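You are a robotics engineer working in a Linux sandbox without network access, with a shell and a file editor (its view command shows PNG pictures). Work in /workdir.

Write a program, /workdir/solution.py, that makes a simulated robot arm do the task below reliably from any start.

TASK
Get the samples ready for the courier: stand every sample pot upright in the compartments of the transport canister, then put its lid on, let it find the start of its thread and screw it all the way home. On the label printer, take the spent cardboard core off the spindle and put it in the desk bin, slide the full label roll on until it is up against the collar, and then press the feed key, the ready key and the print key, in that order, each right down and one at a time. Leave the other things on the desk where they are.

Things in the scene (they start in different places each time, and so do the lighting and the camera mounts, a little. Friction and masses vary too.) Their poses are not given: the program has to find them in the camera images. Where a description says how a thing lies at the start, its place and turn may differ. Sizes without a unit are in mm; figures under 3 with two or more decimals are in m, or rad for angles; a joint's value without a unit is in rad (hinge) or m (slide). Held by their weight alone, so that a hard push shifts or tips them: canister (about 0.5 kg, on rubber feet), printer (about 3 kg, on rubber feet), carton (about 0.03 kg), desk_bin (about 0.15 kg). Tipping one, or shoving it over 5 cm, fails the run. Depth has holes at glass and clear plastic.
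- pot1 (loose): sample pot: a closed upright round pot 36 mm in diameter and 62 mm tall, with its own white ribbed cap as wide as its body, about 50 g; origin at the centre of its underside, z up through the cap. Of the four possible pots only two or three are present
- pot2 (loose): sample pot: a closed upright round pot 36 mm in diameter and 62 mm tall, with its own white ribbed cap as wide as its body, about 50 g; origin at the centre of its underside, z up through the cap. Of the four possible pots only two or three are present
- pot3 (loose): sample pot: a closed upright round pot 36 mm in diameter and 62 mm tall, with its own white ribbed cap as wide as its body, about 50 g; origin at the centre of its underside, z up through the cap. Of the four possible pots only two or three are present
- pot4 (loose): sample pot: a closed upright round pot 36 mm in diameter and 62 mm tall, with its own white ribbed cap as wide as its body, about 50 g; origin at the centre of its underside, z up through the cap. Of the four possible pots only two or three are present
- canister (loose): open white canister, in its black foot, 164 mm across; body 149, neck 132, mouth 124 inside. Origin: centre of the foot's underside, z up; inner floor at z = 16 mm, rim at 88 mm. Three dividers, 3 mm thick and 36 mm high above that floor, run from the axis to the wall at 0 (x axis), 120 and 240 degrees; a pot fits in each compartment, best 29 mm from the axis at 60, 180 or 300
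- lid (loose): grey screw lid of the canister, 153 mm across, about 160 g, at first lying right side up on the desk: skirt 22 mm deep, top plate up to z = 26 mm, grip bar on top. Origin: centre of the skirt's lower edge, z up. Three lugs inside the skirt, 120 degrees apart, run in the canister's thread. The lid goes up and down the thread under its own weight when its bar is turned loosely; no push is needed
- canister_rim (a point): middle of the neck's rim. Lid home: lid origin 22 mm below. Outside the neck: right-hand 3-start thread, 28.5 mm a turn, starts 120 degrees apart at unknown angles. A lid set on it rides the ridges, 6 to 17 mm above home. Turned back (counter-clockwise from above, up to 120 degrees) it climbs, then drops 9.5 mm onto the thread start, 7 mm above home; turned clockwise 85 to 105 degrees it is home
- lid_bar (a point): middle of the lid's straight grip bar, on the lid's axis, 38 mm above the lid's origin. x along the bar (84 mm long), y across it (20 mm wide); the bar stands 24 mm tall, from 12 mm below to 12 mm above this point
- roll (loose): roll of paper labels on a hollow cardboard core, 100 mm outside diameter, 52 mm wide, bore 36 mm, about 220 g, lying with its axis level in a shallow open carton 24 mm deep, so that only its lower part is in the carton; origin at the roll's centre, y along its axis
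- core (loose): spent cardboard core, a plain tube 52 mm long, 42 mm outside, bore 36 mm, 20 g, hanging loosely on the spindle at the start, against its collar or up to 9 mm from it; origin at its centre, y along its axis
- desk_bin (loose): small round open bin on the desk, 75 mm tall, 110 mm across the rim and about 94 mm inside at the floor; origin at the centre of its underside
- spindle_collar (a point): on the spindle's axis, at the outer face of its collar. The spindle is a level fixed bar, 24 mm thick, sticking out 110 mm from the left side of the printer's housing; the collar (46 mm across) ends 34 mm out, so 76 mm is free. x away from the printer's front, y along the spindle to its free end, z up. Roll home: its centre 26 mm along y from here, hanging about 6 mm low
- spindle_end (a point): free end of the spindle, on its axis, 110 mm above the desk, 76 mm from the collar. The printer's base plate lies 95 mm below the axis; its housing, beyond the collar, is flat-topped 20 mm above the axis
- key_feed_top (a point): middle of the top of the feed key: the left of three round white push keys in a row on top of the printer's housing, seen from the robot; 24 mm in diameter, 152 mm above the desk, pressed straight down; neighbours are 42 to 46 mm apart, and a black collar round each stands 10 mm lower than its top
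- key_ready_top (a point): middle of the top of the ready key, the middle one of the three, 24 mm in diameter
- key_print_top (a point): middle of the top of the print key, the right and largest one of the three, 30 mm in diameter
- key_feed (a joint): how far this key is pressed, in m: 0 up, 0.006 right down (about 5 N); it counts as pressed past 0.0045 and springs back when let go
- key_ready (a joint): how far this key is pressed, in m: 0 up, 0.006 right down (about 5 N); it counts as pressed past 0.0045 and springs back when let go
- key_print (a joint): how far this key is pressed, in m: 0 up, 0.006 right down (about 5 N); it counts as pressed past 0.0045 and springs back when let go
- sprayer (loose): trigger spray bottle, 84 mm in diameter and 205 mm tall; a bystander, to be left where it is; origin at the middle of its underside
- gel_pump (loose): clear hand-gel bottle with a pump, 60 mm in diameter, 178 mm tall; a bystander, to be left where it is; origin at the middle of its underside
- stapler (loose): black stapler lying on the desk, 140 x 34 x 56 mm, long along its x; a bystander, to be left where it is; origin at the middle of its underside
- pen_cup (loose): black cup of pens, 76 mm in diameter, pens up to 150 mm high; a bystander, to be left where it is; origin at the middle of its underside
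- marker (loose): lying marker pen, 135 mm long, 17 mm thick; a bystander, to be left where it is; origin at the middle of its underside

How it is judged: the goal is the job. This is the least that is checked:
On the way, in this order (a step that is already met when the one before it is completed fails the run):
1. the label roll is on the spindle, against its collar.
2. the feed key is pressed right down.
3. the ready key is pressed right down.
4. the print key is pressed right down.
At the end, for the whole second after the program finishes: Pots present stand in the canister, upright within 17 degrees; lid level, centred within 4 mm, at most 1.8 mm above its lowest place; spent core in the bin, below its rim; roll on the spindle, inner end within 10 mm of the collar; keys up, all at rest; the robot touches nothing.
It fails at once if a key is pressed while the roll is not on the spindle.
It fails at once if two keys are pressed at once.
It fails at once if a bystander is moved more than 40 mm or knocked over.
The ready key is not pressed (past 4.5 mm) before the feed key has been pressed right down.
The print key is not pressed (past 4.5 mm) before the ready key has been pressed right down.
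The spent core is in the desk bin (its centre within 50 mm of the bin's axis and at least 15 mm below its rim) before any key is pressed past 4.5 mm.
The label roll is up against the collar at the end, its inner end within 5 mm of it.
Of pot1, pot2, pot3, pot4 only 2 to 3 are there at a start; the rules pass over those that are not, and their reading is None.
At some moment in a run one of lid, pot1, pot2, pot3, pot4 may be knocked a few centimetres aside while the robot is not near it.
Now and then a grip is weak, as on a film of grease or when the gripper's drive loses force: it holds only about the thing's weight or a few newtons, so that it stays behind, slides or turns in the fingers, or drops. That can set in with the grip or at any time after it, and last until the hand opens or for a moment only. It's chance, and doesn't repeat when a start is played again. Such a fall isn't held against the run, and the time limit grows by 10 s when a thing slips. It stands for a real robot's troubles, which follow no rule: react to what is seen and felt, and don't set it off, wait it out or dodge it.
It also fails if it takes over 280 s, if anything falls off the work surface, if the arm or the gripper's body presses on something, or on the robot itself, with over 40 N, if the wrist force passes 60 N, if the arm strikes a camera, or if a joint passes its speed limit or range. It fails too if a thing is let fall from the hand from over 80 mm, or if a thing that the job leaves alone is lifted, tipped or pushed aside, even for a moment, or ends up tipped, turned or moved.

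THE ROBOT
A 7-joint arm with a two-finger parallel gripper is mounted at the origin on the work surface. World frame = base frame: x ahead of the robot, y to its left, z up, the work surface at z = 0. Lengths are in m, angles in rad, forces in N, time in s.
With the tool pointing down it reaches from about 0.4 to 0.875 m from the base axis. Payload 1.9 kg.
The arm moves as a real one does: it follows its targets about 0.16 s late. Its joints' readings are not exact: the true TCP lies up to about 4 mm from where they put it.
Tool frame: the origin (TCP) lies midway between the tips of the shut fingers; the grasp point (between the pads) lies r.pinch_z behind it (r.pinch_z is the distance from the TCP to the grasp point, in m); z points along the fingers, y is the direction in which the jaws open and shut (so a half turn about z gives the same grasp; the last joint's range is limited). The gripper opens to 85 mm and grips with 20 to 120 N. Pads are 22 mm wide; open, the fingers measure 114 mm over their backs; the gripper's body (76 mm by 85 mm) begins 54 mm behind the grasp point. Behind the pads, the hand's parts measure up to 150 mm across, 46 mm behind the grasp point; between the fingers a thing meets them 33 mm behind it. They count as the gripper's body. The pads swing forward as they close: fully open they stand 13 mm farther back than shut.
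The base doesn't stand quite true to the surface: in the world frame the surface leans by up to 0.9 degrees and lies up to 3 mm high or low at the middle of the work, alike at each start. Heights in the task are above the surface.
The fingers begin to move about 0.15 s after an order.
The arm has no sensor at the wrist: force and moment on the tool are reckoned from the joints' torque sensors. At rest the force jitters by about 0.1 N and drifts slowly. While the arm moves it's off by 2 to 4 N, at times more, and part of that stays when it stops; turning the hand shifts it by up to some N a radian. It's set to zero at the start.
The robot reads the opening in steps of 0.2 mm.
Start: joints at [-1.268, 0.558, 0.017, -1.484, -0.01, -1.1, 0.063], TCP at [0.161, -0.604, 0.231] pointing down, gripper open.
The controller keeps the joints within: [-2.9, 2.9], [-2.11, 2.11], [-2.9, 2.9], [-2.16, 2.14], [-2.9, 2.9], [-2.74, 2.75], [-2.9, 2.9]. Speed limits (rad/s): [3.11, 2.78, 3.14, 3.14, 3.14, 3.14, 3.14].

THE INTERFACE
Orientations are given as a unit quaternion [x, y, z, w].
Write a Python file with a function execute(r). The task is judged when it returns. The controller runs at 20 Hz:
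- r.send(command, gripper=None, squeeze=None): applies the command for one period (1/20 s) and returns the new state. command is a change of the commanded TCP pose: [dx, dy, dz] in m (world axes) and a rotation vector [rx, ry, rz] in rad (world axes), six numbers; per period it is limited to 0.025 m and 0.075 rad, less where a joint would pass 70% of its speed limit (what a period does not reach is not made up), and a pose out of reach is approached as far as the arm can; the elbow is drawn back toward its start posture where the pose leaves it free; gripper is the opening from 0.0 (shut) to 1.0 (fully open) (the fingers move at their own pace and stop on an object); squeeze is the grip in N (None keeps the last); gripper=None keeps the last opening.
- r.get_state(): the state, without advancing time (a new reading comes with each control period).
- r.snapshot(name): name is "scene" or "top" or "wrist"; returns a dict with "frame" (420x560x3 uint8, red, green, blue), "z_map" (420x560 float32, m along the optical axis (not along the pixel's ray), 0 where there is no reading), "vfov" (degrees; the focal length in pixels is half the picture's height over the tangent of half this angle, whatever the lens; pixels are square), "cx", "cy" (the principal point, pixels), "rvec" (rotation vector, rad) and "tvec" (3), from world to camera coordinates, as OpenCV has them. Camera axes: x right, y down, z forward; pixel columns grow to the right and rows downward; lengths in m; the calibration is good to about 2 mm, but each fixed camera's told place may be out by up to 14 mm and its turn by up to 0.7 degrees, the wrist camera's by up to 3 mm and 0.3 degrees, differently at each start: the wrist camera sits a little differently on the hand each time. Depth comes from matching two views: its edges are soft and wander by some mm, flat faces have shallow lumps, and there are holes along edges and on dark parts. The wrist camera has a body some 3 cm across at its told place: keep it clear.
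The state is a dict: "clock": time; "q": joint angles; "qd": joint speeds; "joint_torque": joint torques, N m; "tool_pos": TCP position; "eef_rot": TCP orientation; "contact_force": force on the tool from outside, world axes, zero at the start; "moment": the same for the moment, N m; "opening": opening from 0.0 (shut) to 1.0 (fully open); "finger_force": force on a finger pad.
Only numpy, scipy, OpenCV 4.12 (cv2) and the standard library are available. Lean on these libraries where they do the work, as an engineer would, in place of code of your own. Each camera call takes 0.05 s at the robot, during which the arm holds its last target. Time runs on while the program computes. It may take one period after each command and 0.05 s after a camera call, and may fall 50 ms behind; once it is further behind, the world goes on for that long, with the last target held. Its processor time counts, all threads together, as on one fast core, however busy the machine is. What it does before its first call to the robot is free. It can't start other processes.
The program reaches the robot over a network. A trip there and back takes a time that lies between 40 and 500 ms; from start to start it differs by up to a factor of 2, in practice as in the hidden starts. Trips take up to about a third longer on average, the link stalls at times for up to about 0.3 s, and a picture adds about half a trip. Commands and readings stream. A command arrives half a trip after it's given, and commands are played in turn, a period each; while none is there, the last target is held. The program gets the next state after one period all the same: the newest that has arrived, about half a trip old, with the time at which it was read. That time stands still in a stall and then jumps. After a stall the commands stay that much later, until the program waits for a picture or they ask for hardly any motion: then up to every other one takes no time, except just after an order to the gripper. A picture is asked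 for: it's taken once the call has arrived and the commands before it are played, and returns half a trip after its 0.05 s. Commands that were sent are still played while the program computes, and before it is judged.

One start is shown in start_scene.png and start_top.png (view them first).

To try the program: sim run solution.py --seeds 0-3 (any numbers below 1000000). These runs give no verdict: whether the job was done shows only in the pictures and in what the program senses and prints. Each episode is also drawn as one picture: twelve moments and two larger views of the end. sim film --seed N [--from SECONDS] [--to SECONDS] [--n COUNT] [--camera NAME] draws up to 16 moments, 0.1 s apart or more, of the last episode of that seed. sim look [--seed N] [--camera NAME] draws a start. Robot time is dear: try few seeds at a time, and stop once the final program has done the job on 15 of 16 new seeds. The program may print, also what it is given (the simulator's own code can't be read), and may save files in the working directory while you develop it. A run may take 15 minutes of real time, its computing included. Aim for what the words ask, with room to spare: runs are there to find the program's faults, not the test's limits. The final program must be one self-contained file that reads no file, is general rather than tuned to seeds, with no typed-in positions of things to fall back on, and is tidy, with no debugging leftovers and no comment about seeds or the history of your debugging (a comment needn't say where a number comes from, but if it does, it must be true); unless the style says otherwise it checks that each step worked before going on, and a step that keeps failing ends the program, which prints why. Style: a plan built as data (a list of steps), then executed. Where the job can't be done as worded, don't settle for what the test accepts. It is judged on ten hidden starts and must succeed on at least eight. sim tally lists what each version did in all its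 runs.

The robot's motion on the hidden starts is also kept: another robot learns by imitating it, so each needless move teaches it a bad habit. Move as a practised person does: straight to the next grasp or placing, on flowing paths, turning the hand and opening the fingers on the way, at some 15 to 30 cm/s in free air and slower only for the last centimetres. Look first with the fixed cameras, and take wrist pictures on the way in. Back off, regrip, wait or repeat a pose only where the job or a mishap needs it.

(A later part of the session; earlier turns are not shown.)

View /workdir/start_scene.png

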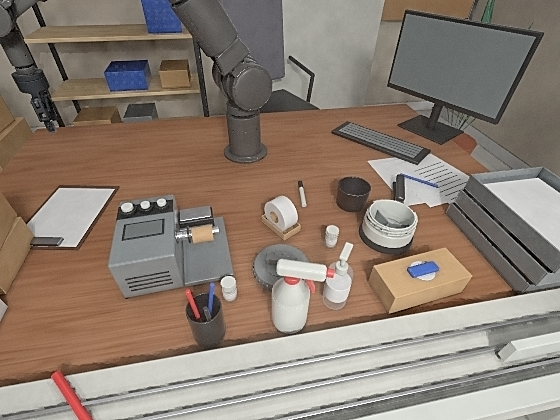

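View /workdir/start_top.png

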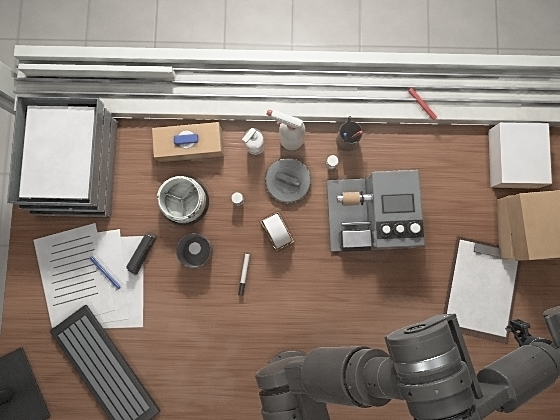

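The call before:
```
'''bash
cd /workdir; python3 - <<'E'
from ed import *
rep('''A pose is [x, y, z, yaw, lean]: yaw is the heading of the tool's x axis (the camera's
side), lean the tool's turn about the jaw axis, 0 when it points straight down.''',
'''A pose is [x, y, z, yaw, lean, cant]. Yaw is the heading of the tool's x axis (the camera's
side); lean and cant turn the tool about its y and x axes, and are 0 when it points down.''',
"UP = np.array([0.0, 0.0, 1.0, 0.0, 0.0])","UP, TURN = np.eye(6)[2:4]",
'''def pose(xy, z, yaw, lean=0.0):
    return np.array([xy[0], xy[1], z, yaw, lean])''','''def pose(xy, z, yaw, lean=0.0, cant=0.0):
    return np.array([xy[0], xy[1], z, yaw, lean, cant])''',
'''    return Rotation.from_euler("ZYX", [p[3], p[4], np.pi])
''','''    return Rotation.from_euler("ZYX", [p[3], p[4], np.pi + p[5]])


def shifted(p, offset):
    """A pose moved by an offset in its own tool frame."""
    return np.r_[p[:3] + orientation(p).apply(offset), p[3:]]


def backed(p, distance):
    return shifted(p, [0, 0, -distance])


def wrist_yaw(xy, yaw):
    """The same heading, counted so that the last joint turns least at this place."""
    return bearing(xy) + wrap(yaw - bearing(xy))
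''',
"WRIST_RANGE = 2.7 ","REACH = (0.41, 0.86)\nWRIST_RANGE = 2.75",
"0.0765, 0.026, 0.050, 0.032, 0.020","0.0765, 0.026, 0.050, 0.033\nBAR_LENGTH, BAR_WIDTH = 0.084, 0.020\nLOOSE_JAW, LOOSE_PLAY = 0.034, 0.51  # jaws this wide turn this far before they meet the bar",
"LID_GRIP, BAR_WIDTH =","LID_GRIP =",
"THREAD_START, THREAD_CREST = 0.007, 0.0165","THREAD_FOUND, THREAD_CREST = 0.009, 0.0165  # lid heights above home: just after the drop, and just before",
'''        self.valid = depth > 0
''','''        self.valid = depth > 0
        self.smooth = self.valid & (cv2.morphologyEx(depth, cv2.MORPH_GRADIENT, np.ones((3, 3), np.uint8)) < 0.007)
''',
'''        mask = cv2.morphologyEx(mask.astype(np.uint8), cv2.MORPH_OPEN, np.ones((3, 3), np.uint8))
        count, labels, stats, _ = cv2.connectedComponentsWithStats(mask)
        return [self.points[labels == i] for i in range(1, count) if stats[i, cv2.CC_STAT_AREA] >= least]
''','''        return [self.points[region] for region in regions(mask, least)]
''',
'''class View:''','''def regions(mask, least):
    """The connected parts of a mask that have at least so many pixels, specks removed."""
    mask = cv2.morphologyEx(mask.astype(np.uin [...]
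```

```text
seed 0: ran (58.82 s, 0.16 s of it while the program computed)
  peaks (forces smoothed over 0.04 s; joint_speed as a share of its limit): {'wrist_N': 28.29, 'joint_speed': 0.35}
  printed:
          held_pot [-0.0002  0.      0.0426]
      9.6 s  stand pot 1 in the canister: done
          held_pot [-0.0002  0.      0.0485]
     17.0 s  stand pot 2 in the canister: done
          held_lid [-0.001   0.      0.0342] 0.0017
          measure_plate 0.0156 0.0191
          measure_plate 0.0081 0.0185
          measure_plate 0.0001 0.0005
     31.6 s  screw the lid on: done
     40.5 s  put the spent core in the bin: done
          held_roll [0.0006 0.     0.0268]
     49.1 s  slide the roll onto the spindle: done
     52.6 s  press the feed key: done
     54.6 s  press the ready key: done
     56.6 s  press the print key: done
     57.4 s  lift the hand clear: done
    The job is done.
    rec 5964
    weak 3 [(13.25, 3.0, 54), (37.83, 2.7, 144), (37.88, 1.6, 143)]
seed 1: ran (62.88 s, 0.16 s of it while the program computed)
  peaks (forces smoothed over 0.04 s; joint_speed as a share of its limit): {'wrist_N': 36.89, 'joint_speed': 0.36}
  printed:
          held_pot [-0.0027  0.      0.0416]
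     10.3 s  stand pot 1 in the canister: done
          held_pot [0.0018 0.     0.0407]
     17.9 s  stand pot 2 in the canister: done
          held_lid [-0.0015  0.      0.0335] -0.0002
          measure_plate 0.0159 0.0017
          measure_plate 0.0082 0.0026
          measure_plate 0.0005 0.0018
     31.4 s  screw the lid on: done
     41.1 s  put the spent core in the bin: done
          held_roll [0.0006 0.     0.0264]
     48.9 s  slide the roll onto the spindle: the roll is 3 mm short of the collar
     53.7 s  slide the roll onto the spindle: done
     56.7 s  press the feed key: done
     58.7 s  press the ready key: done
     60.7 s  press the print key: done
     61.5 s  lift the hand clear: done
    The job is done.
    rec 9364
seed 2: ran (58.18 s, 0.17 s of it while the program computed)
  peaks (forces smoothed over 0.04 s; joint_speed as a share of its limit): {'wrist_N': 38.46, 'joint_speed': 0.33}
  printed:
          held_pot [-0.      0.      0.0416]
      8.9 s  stand pot 1 in the canister: done
          held_pot [-0.0005  0.      0.0417]
     16.5 s  stand pot 2 in the canister: done
          held_lid [0.0001 0.     0.0333] 0.0028
          measure_plate 0.0137 0.0011
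          measure_plate 0.008 0.0012
          measure_plate 0.0004 0.0015
     29.3 s  screw the lid on: done
     39.7 s  put the spent core in the bin: done
          held_roll [-0.0002  0.      0.0269]
     48.6 s  slide the roll onto the spindle: done
     51.6 s  press the feed key: done
     53.8 s  press the ready key: done
     56.0 s  press the print key: done
     56.8 s  lift the hand clear: done
    The job is done.
    rec 9502
    weak 44 [(5.56, 11.7, 41), (5.81, 10.9, 73), (6.06, 10.9, 113), (6.31, 10.9, 136), (6.74, 10.9, 151), (6.99, 10.9, 151), (7.24, 10.9, 129), (7.49, 10.9, 95), (7.74, 10.9, 70)]
seed 3: ran (66.59 s, 0.23 s of it while the program computed)
  peaks (forces smoothed over 0.04 s; joint_speed as a share of its limit): {'wrist_N': 30.03, 'joint_speed': 0.36}
  printed:
          held_pot [-0.0003  0.      0.0425]
     10.2 s  stand pot 1 in the canister: done
          held_pot [-0.0006  0.      0.042 ]
     17.2 s  stand pot 2 in the canister: done
          held_lid [-0.      0.      0.0325] -0.0025
          measure_plate 0.0113 0.0016
          measure_plate 0.0081 0.0011
          measure_plate -0.0 0.0022
     32.0 s  screw the lid on: done
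     43.6 s  put the spent core in the bin: done
          held_roll [-0.      0.      0.0267]
     52.5 s  slide the roll onto the spindle: the roll is 3 mm short of the collar
     57.6 s  slide the roll onto the spindle: done
     60.4 s  press the feed key: done
     62.5 s  press the ready key: done
     64.5 s  press the print key: done
     65.2 s  lift the hand clear: done
    The job is done.
    rec 6831
    weak 102 [(37.27, 4.5, 90), (37.87, 4.1, 98), (38.47, 4.1, 133), (39.07, 4.1, 234), (39.67, 4.1, 227), (40.27, 4.1, 192), (40.87, 4.1, 160), (41.63, 4.1, 126), (42.23, 4.1, 79)]
seed 0 drawn, picture: /workdir/pics/film_29_0.png
seed 1 drawn, picture: /workdir/pics/film_29_1.png
seed 2 drawn, picture: /workdir/pics/film_29_2.png
seed 3 drawn, picture: /workdir/pics/film_29_3.png
4 run
```

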